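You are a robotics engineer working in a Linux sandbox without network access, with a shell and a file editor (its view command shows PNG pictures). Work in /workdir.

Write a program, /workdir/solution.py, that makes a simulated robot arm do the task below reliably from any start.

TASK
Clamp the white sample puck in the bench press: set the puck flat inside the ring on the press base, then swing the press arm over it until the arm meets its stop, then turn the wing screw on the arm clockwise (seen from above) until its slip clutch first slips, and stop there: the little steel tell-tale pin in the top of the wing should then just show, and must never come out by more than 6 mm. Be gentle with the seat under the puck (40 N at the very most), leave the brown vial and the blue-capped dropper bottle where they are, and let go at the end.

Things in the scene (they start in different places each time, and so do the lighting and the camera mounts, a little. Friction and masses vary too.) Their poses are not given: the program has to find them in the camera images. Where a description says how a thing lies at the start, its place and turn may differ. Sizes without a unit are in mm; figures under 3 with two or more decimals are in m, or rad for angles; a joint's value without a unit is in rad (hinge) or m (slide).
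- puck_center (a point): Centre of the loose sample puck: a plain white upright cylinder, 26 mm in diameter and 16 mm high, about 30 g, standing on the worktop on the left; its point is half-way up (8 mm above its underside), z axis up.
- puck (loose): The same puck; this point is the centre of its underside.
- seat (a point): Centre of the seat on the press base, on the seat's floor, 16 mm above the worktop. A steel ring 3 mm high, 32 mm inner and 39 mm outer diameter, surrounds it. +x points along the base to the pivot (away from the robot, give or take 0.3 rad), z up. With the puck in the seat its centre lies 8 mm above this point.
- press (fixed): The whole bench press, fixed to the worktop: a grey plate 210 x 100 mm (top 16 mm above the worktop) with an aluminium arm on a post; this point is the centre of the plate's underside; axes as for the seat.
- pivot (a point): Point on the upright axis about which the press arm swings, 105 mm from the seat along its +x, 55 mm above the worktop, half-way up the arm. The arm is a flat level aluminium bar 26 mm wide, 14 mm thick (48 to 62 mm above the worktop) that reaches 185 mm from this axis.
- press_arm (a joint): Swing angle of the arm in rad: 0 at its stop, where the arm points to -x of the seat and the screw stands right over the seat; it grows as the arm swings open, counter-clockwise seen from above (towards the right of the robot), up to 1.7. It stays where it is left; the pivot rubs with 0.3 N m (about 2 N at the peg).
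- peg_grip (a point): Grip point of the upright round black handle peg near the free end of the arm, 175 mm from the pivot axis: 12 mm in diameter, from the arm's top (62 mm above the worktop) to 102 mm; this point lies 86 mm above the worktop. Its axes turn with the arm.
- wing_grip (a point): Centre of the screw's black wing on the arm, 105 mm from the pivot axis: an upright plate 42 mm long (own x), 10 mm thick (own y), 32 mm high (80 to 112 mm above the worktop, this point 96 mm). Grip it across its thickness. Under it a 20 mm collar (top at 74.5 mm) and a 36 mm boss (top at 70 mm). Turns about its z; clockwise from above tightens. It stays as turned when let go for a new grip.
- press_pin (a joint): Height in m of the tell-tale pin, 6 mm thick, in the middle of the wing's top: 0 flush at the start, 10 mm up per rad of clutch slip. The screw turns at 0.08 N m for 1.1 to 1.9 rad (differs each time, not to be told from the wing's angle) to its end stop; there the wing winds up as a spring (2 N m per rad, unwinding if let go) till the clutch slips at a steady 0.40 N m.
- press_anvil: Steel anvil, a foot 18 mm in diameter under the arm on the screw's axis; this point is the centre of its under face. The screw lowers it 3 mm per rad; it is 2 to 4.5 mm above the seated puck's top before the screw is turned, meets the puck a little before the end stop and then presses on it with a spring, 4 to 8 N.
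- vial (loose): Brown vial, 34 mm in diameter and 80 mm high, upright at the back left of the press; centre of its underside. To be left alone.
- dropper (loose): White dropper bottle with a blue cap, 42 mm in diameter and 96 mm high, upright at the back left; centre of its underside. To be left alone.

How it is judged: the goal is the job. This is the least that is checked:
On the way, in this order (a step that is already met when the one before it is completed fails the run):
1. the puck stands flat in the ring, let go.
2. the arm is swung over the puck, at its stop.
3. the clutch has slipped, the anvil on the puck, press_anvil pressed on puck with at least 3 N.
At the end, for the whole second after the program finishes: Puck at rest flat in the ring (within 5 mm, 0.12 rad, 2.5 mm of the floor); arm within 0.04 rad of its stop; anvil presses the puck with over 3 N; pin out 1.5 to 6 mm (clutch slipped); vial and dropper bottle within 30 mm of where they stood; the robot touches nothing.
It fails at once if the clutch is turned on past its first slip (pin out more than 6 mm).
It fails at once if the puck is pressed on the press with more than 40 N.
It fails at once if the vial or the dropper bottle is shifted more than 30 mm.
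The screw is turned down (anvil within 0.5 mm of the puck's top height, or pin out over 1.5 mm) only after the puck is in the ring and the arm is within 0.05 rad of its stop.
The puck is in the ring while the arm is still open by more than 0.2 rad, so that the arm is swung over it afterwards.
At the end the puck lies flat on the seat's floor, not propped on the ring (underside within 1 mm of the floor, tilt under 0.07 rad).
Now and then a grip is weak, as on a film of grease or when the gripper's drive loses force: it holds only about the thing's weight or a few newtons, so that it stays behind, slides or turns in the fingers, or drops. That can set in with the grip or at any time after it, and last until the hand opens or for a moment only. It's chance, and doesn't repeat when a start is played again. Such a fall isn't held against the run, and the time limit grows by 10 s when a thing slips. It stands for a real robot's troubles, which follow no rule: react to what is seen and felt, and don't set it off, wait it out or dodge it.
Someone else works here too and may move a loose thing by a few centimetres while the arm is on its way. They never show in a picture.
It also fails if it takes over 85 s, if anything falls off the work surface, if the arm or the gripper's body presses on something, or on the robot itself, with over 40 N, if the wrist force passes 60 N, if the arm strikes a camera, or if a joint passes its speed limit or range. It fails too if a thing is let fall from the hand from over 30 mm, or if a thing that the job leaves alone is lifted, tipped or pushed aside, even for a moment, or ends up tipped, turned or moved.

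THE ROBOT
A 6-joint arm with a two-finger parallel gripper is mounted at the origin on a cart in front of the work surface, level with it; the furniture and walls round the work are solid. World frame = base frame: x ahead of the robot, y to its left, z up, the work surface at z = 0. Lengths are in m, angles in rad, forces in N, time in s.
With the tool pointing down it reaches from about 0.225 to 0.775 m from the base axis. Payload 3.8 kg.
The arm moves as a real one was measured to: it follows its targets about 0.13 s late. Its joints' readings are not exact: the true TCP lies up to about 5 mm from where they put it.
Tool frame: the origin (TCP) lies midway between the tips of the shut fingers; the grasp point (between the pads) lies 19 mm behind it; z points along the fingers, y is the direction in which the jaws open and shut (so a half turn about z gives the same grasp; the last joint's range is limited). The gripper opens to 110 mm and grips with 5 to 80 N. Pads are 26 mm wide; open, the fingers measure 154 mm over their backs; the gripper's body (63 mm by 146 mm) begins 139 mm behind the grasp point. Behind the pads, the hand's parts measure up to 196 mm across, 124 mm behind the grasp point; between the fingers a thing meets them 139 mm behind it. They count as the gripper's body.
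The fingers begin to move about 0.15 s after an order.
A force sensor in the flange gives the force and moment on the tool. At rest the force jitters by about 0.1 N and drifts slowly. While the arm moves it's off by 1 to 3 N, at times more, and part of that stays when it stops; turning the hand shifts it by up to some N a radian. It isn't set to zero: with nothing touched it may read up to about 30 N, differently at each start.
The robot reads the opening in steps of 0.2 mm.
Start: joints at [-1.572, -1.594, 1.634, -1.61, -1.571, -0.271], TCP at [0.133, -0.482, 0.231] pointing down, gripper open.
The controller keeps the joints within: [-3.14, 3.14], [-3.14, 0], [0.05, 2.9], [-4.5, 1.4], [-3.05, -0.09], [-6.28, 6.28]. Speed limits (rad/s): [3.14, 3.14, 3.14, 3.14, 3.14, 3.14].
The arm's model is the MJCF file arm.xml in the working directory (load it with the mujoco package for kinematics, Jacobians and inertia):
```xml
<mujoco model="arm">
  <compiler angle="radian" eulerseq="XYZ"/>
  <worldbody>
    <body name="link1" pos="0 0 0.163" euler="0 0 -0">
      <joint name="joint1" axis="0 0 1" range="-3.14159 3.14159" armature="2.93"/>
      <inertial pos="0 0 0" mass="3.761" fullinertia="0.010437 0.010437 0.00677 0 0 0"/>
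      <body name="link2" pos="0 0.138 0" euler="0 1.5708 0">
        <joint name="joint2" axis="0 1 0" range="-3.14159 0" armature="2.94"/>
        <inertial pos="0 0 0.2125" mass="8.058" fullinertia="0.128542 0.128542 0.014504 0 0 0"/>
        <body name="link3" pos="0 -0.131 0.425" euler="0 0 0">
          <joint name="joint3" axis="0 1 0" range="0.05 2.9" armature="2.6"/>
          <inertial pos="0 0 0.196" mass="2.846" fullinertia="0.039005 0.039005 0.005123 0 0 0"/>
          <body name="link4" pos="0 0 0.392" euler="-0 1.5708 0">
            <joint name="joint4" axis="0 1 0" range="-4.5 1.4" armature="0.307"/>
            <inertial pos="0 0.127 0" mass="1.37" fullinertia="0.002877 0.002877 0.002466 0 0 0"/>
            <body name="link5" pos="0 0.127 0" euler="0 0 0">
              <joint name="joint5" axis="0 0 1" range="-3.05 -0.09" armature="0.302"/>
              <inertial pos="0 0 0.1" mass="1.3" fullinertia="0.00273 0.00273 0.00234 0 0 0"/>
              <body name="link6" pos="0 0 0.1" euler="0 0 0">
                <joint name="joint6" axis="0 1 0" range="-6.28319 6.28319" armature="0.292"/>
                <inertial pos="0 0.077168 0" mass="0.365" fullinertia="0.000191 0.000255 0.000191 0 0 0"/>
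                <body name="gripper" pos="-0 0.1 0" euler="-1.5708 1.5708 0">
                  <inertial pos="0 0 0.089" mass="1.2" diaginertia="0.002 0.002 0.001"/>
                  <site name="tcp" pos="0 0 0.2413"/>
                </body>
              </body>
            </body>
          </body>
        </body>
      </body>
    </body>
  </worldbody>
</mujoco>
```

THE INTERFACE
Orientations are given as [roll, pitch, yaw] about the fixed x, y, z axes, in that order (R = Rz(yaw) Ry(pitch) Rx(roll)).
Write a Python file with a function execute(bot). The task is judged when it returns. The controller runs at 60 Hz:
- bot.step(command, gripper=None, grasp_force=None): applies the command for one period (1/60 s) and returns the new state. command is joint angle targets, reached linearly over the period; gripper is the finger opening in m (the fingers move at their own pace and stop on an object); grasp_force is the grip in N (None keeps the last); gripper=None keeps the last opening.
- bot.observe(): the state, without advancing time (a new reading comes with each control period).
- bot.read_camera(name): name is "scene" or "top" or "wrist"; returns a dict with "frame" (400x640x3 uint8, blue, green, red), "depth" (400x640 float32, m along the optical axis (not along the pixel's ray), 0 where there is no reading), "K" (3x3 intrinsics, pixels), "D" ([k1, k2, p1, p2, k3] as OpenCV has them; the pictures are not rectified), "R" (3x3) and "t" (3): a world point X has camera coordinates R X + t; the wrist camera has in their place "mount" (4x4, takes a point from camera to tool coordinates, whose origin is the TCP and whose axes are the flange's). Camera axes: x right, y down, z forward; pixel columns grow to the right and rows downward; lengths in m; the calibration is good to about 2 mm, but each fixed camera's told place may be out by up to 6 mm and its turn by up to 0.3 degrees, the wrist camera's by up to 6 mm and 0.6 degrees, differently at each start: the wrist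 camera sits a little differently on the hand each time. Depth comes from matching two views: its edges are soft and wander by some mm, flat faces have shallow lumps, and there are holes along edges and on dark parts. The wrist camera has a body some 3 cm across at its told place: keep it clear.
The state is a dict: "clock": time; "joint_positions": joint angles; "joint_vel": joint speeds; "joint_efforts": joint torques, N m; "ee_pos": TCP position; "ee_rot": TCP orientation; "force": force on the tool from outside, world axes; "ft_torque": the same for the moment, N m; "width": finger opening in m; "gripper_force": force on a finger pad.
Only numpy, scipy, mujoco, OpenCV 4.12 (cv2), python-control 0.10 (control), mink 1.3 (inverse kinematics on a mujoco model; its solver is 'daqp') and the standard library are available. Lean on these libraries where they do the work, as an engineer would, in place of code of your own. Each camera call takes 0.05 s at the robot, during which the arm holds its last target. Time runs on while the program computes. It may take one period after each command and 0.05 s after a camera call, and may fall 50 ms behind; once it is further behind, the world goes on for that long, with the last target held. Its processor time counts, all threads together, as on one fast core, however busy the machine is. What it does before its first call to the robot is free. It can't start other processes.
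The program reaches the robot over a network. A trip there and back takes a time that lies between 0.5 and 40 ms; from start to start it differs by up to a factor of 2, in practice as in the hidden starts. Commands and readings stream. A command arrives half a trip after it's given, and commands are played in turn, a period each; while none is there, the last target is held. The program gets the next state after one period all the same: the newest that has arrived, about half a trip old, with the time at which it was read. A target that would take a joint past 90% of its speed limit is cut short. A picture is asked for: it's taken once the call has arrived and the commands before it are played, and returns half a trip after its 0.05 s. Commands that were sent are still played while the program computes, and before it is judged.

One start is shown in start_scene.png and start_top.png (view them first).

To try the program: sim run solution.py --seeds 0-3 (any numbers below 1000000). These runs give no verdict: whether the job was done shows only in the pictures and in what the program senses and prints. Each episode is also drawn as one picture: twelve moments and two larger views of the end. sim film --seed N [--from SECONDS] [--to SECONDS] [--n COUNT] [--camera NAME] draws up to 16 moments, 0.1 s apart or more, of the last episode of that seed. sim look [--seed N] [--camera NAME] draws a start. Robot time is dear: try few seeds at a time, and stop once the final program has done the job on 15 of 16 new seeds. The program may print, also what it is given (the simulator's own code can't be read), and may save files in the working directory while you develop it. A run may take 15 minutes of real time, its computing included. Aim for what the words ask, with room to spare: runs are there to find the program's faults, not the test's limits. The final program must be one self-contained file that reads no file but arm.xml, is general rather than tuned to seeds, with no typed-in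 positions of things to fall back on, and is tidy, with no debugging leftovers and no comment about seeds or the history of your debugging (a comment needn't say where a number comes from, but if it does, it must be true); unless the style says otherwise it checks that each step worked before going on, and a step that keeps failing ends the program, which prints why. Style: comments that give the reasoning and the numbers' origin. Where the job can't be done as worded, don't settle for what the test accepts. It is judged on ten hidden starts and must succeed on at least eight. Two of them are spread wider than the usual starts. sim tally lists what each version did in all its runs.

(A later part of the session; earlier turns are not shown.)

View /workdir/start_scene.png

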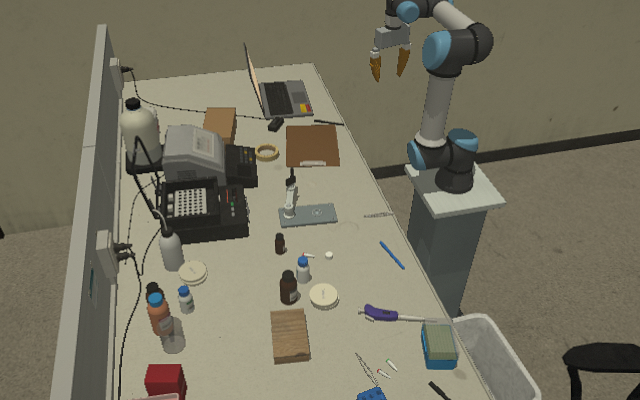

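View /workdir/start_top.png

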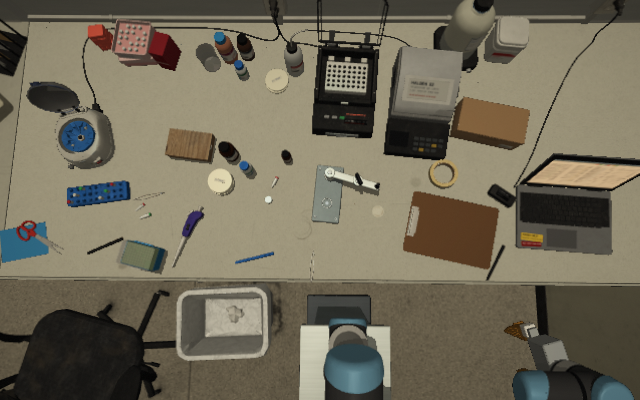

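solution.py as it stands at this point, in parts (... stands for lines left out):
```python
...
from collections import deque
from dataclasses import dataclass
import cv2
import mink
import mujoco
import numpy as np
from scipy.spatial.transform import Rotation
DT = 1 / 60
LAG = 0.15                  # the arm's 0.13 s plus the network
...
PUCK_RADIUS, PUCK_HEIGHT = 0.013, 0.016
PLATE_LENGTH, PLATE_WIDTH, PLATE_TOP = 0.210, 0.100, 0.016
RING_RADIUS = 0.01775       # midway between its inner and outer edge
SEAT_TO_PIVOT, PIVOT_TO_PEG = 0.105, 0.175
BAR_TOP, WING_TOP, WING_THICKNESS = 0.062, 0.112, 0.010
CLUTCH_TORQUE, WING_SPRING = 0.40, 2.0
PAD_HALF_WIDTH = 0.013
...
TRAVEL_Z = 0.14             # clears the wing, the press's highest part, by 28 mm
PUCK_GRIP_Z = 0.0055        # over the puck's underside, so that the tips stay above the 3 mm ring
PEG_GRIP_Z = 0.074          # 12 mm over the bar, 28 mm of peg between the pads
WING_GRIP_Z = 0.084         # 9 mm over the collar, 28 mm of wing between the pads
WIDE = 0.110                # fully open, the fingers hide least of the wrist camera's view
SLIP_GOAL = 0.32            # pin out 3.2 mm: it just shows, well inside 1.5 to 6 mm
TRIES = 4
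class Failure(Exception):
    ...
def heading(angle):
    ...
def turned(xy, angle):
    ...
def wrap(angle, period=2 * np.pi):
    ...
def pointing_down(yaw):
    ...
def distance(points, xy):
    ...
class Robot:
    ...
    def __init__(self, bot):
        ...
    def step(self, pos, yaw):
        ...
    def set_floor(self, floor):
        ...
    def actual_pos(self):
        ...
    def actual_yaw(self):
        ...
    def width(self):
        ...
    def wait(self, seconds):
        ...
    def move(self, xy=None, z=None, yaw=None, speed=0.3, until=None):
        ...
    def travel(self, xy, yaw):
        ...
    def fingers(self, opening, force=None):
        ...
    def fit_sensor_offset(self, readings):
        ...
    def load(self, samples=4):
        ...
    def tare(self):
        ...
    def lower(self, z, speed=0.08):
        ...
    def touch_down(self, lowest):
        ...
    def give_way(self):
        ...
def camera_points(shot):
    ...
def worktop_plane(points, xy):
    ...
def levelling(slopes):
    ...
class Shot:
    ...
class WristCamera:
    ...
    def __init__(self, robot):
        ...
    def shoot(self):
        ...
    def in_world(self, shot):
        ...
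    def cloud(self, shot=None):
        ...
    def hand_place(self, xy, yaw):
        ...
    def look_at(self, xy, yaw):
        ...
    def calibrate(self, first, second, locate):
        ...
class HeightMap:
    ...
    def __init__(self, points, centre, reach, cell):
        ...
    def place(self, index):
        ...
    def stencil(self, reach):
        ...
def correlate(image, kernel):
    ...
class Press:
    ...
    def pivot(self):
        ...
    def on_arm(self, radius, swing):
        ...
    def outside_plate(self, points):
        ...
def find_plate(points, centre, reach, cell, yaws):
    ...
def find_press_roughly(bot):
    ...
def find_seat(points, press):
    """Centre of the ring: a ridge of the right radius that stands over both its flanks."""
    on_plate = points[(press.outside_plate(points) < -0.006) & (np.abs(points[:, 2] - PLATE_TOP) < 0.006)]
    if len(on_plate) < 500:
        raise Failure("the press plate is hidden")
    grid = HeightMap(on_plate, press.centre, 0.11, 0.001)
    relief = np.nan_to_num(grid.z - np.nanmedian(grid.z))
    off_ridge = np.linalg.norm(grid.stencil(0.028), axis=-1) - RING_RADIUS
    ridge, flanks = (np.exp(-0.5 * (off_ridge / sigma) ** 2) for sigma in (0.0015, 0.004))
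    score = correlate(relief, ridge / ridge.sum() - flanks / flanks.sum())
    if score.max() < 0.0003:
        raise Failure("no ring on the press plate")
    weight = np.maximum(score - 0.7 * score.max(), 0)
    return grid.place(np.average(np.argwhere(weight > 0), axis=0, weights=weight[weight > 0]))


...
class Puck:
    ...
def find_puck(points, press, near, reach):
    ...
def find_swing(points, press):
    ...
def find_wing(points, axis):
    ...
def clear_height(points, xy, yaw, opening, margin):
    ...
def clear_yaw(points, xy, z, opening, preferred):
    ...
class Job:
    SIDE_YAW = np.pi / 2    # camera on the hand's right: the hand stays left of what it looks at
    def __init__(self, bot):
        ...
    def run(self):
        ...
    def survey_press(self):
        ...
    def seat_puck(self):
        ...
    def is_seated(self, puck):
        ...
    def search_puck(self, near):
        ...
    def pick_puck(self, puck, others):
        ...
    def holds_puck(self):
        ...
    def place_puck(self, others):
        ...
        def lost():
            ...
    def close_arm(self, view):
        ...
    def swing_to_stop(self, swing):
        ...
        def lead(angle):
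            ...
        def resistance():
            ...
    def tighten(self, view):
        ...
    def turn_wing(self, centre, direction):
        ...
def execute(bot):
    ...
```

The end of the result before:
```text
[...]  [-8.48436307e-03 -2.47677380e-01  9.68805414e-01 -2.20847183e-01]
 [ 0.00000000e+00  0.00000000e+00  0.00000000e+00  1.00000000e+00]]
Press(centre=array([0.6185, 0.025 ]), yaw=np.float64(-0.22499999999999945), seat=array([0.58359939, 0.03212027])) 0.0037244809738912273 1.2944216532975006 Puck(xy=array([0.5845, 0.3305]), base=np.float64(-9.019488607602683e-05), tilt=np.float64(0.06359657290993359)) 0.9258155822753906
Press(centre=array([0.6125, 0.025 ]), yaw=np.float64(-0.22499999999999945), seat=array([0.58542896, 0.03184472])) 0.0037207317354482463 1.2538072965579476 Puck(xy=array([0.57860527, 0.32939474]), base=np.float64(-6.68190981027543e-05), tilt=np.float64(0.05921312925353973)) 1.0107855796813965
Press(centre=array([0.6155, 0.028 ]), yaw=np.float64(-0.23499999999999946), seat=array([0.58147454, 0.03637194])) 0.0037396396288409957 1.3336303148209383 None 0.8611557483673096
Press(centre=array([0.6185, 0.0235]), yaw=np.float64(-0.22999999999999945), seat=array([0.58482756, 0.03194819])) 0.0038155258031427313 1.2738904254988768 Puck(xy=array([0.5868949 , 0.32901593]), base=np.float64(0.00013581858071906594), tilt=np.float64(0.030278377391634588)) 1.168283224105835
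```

```bash
cd /workdir; cat > a3.py <<'E'
import solution as S,pickle,glob,time,cv2,numpy as np,cProfile
cv2.setNumThreads(1)
import matplotlib; matplotlib.use('Agg'); import matplotlib.pyplot as plt
from types import SimpleNamespace as N
class B:
  def read_camera(s,n): return o[n]
o=pickle.load(open('d/p1.pk','rb'));t=time.process_time();rough=S.find_press_roughly(B());print(time.process_time()-t)
def shot(c):
  r=N(wait=lambda t:0,bot=N(read_camera=lambda n:c,observe=lambda:c['s']));cam=S.WristCamera(r);return cam,cam.shoot()
f,ax=plt.subplots(2,3,figsize=(18,12))
oc=S.correlate
for k in range(3):
  t=time.process_time();cam,a=shot(o['v'][k]);t1=time.process_time();P=cam.cloud(a);print(t1-t,time.process_time()-t1)
  def c2(i,kk):
    r=oc(i,kk);ax[0,k].imshow(i);f.colorbar(ax[1,k].imshow(r));return r
  S.correlate=c2;print(S.find_seat(P,rough))
plt.tight_layout();plt.savefig('m.png',dpi=80)
E
OPENBLAS_NUM_THREADS=1 python a3.py
```

View /workdir/m.png

```text
0.8716110210000001
0.08920763900000006 0.22724728500000024
[0.58563749 0.03386725]
0.09234728099999989 0.024237176999999832
[0.57969045 0.0383488 ]
0.03402927200000061 0.10914851999999975
[0.58301802 0.03022166]
```

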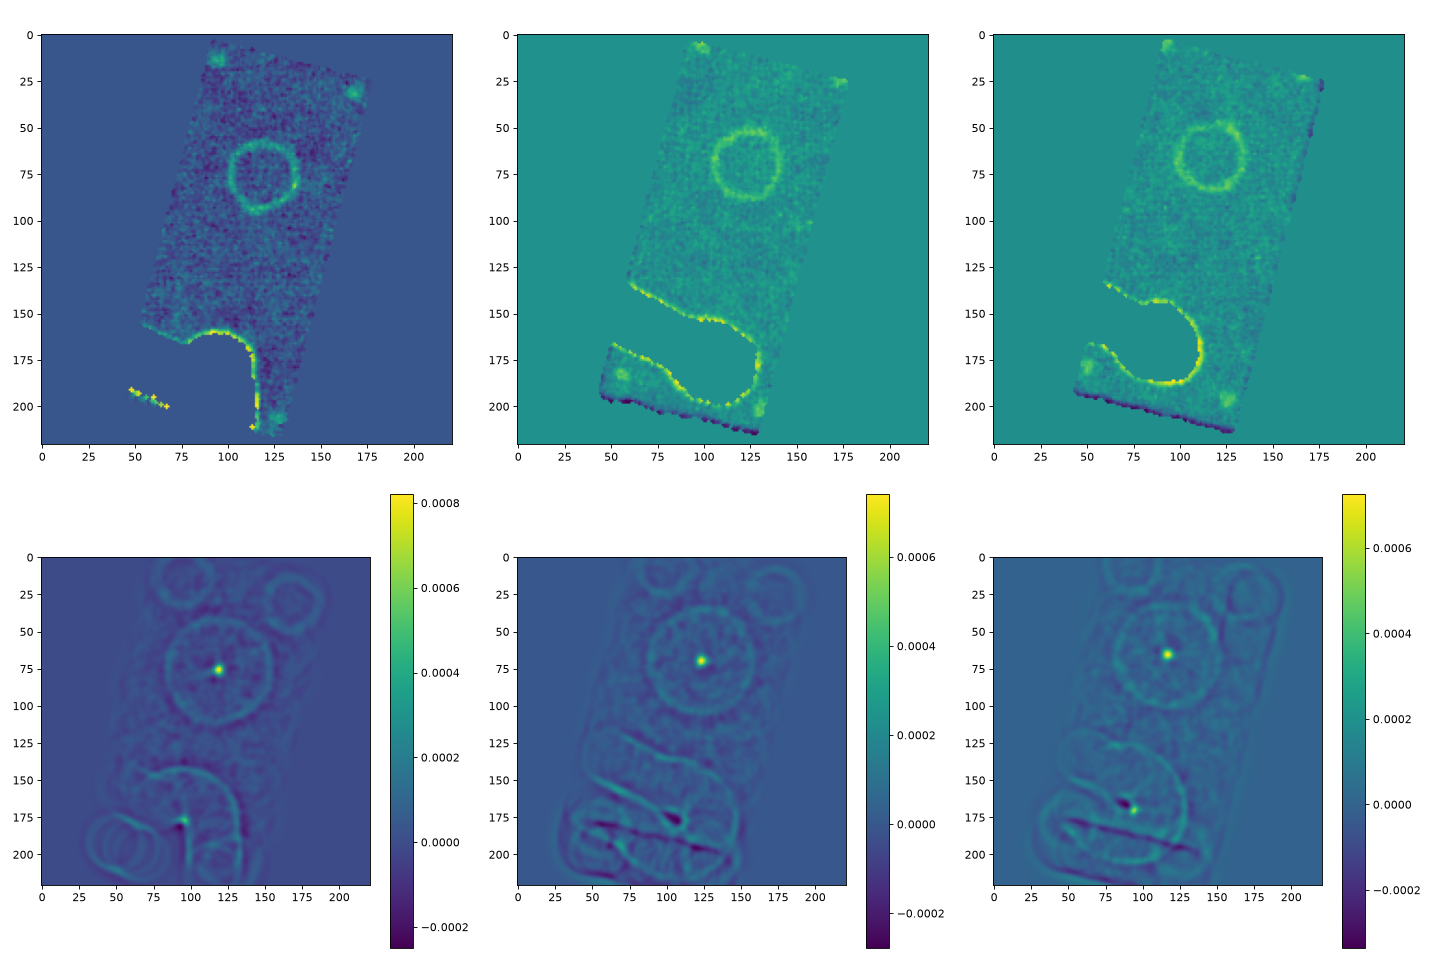

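```bash
cd /workdir; python - <<'E'
s=open('solution.py').read()
s=s.replace("""    on_plate = points[(press.outside_plate(points) < -0.006) & (np.abs(points[:, 2] - PLATE_TOP) < 0.006)]
""","""    # The back of the plate is left out, as the post's round foot would pass for a ring.
    in_front = (points[:, :2] - press.centre) @ heading(press.yaw) < 0.025
    on_plate = points[in_front & (press.outside_plate(points) < -0.006) & (np.abs(points[:, 2] - PLATE_TOP) < 0.006)]
""")
s=s.replace("""    weight = np.maximum(score - 0.7 * score.max(), 0)
    return grid.place(np.average(np.argwhere(weight > 0), axis=0, weights=weight[weight > 0]))
""","""    cells = np.argwhere(score > 0.6 * score.max())
    cells = cells[distance(cells, np.unravel_index(score.argmax(), score.shape)) < 4]
    return grid.place(np.average(cells, axis=0, weights=score[tuple(cells.T)] - 0.6 * score.max()))
""")
open('solution.py','w').write(s)
E
cat solution.py harness.py > dev.py; sim run dev.py --seeds 0
```

```text
seed 0: ran (45.97 s, 1.32 s of it while the program computed)
  peaks (forces smoothed over 0.04 s; joint_speed as a share of its limit): {'wrist_N': 11.91, 'joint_speed': 0.7}
  printed:
    [7.9] seat at [0.5815 0.0329], press turned -0.235, arm open 1.30
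    [9.1] puck 297.3 mm from the seat, underside 0.1 mm up, tilt 0.039
    [18.8] contact -0.0006799249132004859
    [21.2] puck 1.3 mm from the seat, underside 16.0 mm up, tilt 0.037
    [31.3] stop felt: True, arm seen at -0.003 rad
    [31.3] wing [0.00015129 0.00098133] 1.781032455095286
    [41.7] swing -0.002828462770302408
    [41.7] done: the puck is clamped
    d/r_16034981.pk
seed 0 drawn, picture: /workdir/pics/film_12_0.png
1 run
```

```bash
cd /workdir; cat > pl.py <<'E'
import sys,pickle,numpy as np,cv2
import matplotlib; matplotlib.use('Agg'); import matplotlib.pyplot as plt
o=pickle.load(open(sys.argv[1],'rb'));L=o['log'];g=lambda k:np.array([s[k] for s in L]);t=g('clock')
t0,t1=(float(x) for x in sys.argv[2:4]) if len(sys.argv)>3 else (0,99)
m=(t>t0)&(t<t1);t=t[m];G=lambda k:g(k)[m]
f,ax=plt.subplots(6,figsize=(18,14),sharex=True)
ax[0].plot(t,G('load')[:,:3]);ax[1].plot(t,G('load')[:,3]);ax[2].plot(t,G('cmd')[:,3],t,np.unwrap(g('ee_rot')[:,2])[m]);ax[3].plot(t,np.minimum(G('width'),.055)*1000,t,G('gripper_force'));ax[4].plot(t,G('ee_pos')[:,2]-G('floor'));ax[5].plot(t,G('cmd')[:,:2]-G('cmd')[len(t)//2,:2])
for a in ax:a.grid()
plt.tight_layout();plt.savefig('m.png',dpi=85)
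S=[c for c in o['shots'] if c['name']=='wrist'][1:]
ims=[cv2.putText(c['frame'].copy(),f"{c['s']['clock']:.1f}",(5,25),0,.8,(0,0,255),2) for c in S]
while len(ims)%3: ims.append(ims[0]*0)
cv2.imwrite('m2.png',np.vstack([np.hstack(ims[i:i+3]) for i in range(0,len(ims),3)]))
E
python pl.py d/r_16034981.pk
```

View /workdir/m.png

View /workdir/m2.png

View /workdir/pics/film_12_0.png

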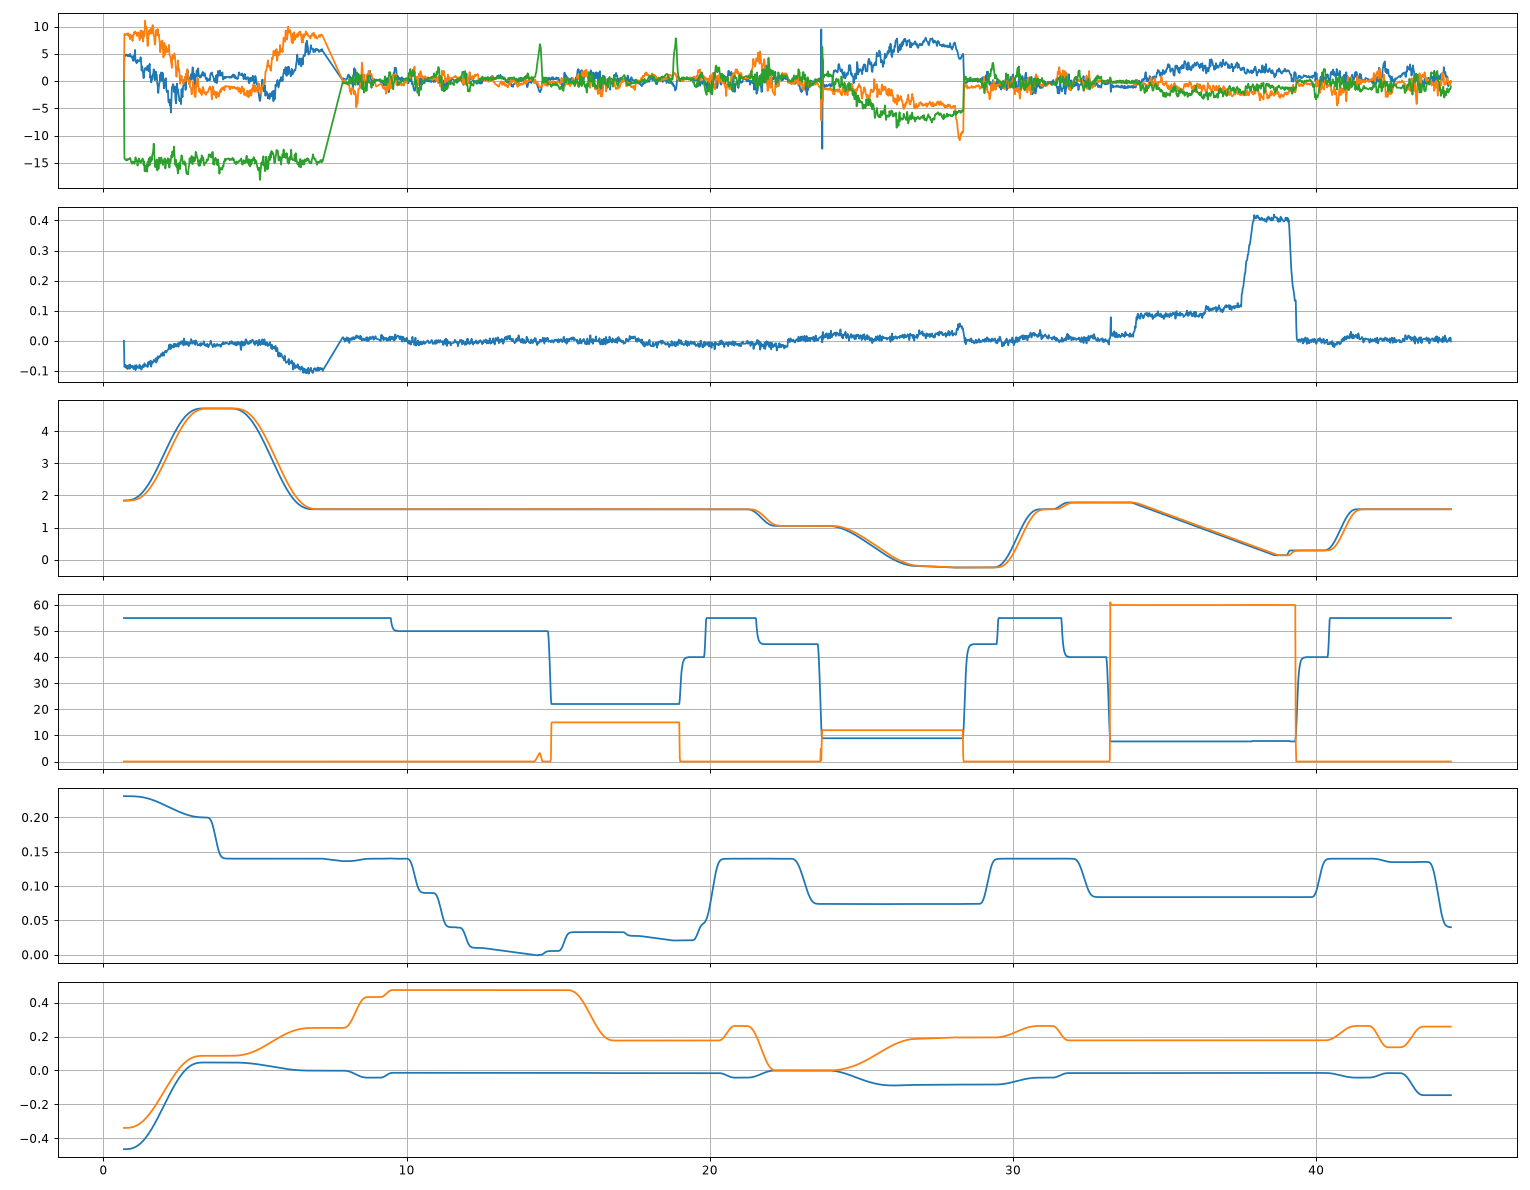

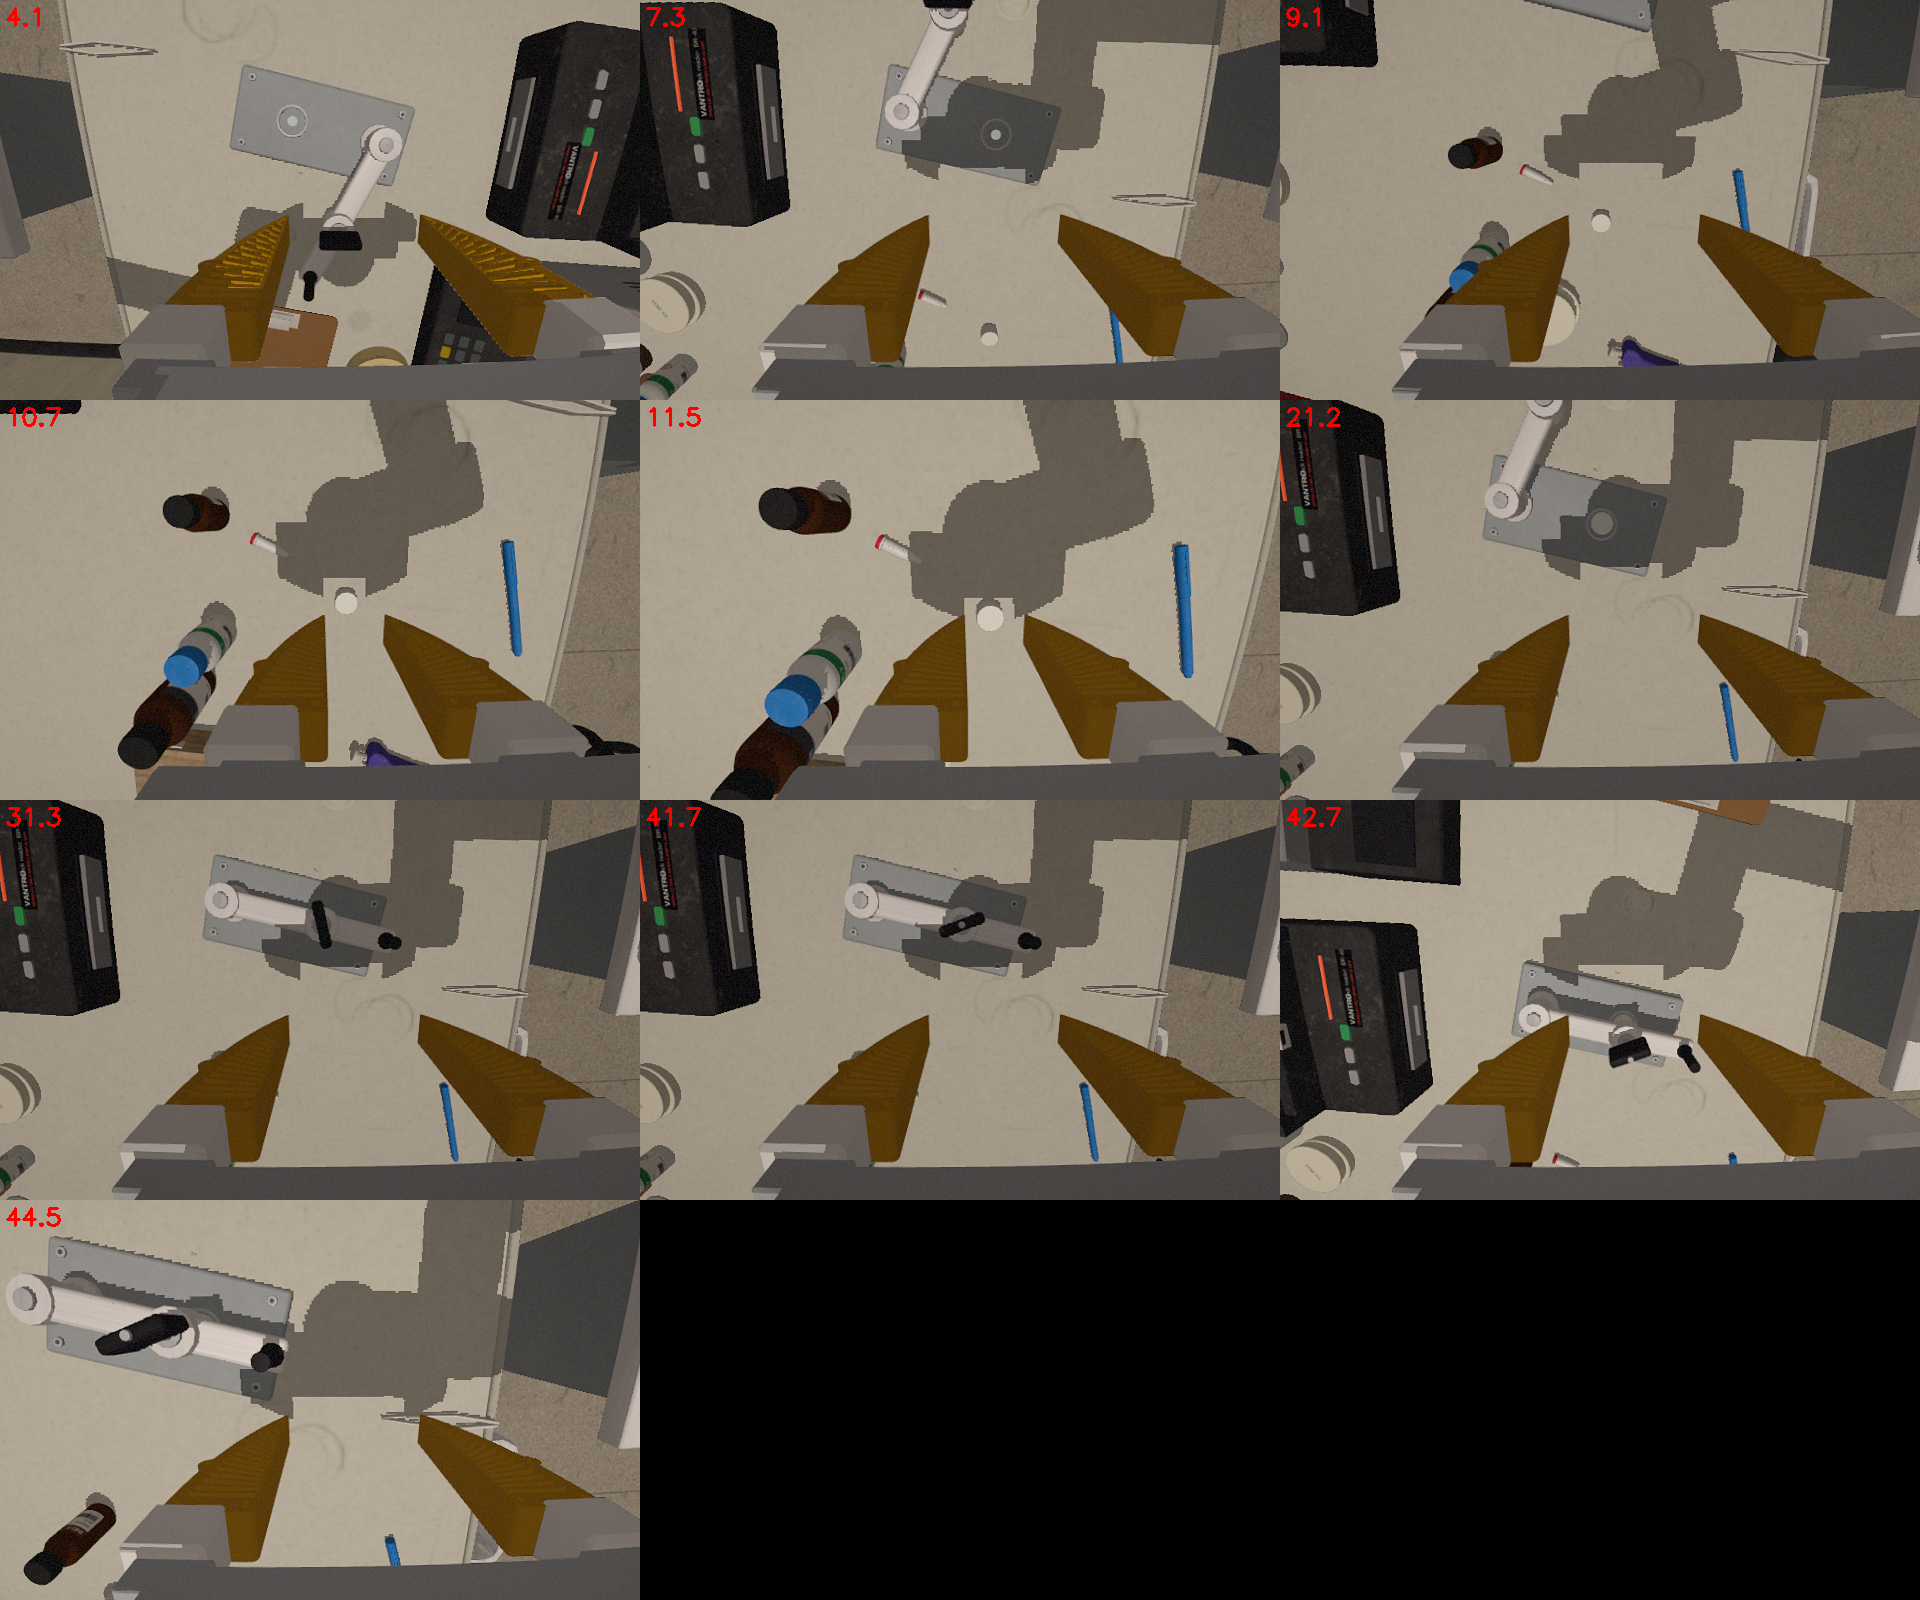

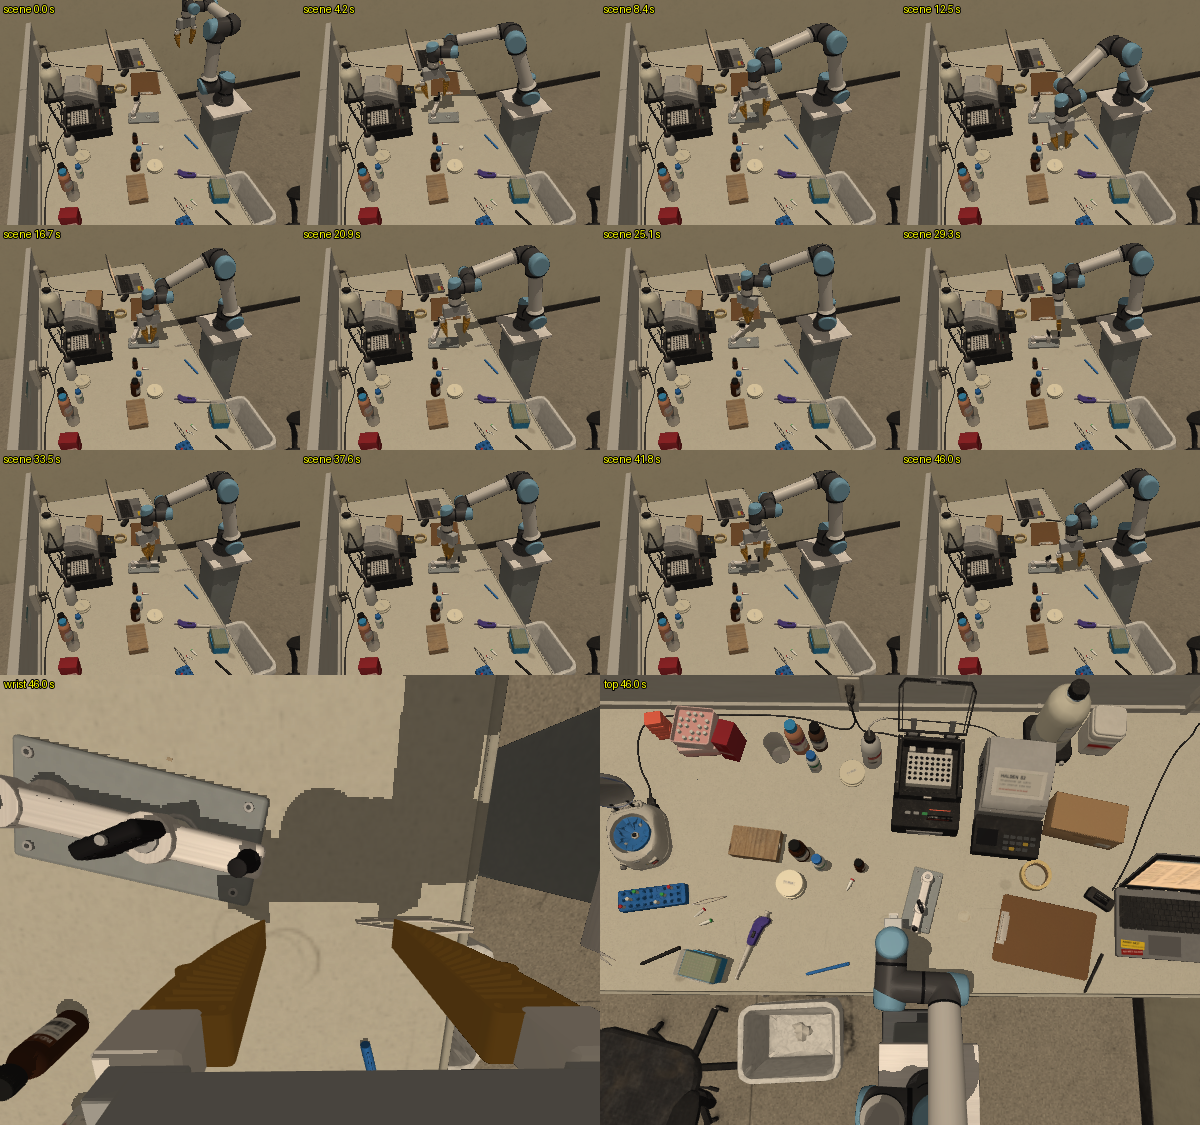

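```bash
cd /workdir; cat > a4.py <<'E'
import sys,solution as S,pickle,cv2,numpy as np
import matplotlib; matplotlib.use('Agg'); import matplotlib.pyplot as plt
from types import SimpleNamespace as N
def load(fn):
  o=pickle.load(open(fn,'rb'));return o,S.Press(*o['press']),[c for c in o['shots'] if c['name']=='wrist'][1:]
def cl(c):
  r=N(wait=lambda t:0,bot=N(read_camera=lambda n:c,observe=lambda:c['s']));cam=S.WristCamera(r);cam.mount=c['cal'];return cam.cloud()
if __name__=='__main__':
  o,p,W=load(sys.argv[1])
  f,ax=plt.subplots(3,4,figsize=(20,13))
  for k,c in enumerate(W[-4:]):
    P=cl(c);ce,d=S.find_wing(P,p.seat) if k<2 else (ce,d);Q=P[(S.distance(P,ce)<.03)&(P[:,2]>.09)];l=S.turned(Q[:,:2]-ce,-d)*1000
    ax[0,k].scatter(*l.T,c=Q[:,2],vmin=.102,vmax=.117,cmap='turbo');ax[0,k].set_aspect(1);m=abs(l[:,1])<2;ax[1,k].plot(l[m,0],Q[m,2]*1000,'.');ax[1,k].set_ylim(104,118);ax[1,k].grid()
    u,v=[(322,123),(322,123),(350,250),(130,135)][k];ax[2,k].imshow(c['frame'][v-35:v+35,u-45:u+45,::-1])
  plt.tight_layout();plt.savefig('m.png',dpi=80)
  for c in W[2:5]: print(S.find_puck(cl(c),p,np.array([.58,.3]),.1))
E
python a4.py d/r_16034981.pk
```

View /workdir/m.png

```text
Puck(xy=array([0.58276087, 0.33038043]), base=np.float64(8.605312472288046e-05), tilt=np.float64(0.031698880908809166))
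Puck(xy=array([0.583     , 0.32965909]), base=np.float64(7.54809228890145e-05), tilt=np.float64(0.01893455393515839))
Puck(xy=array([0.58332758, 0.33070689]), base=np.float64(6.13742073703287e-05), tilt=np.float64(0.012418466040621755))
```

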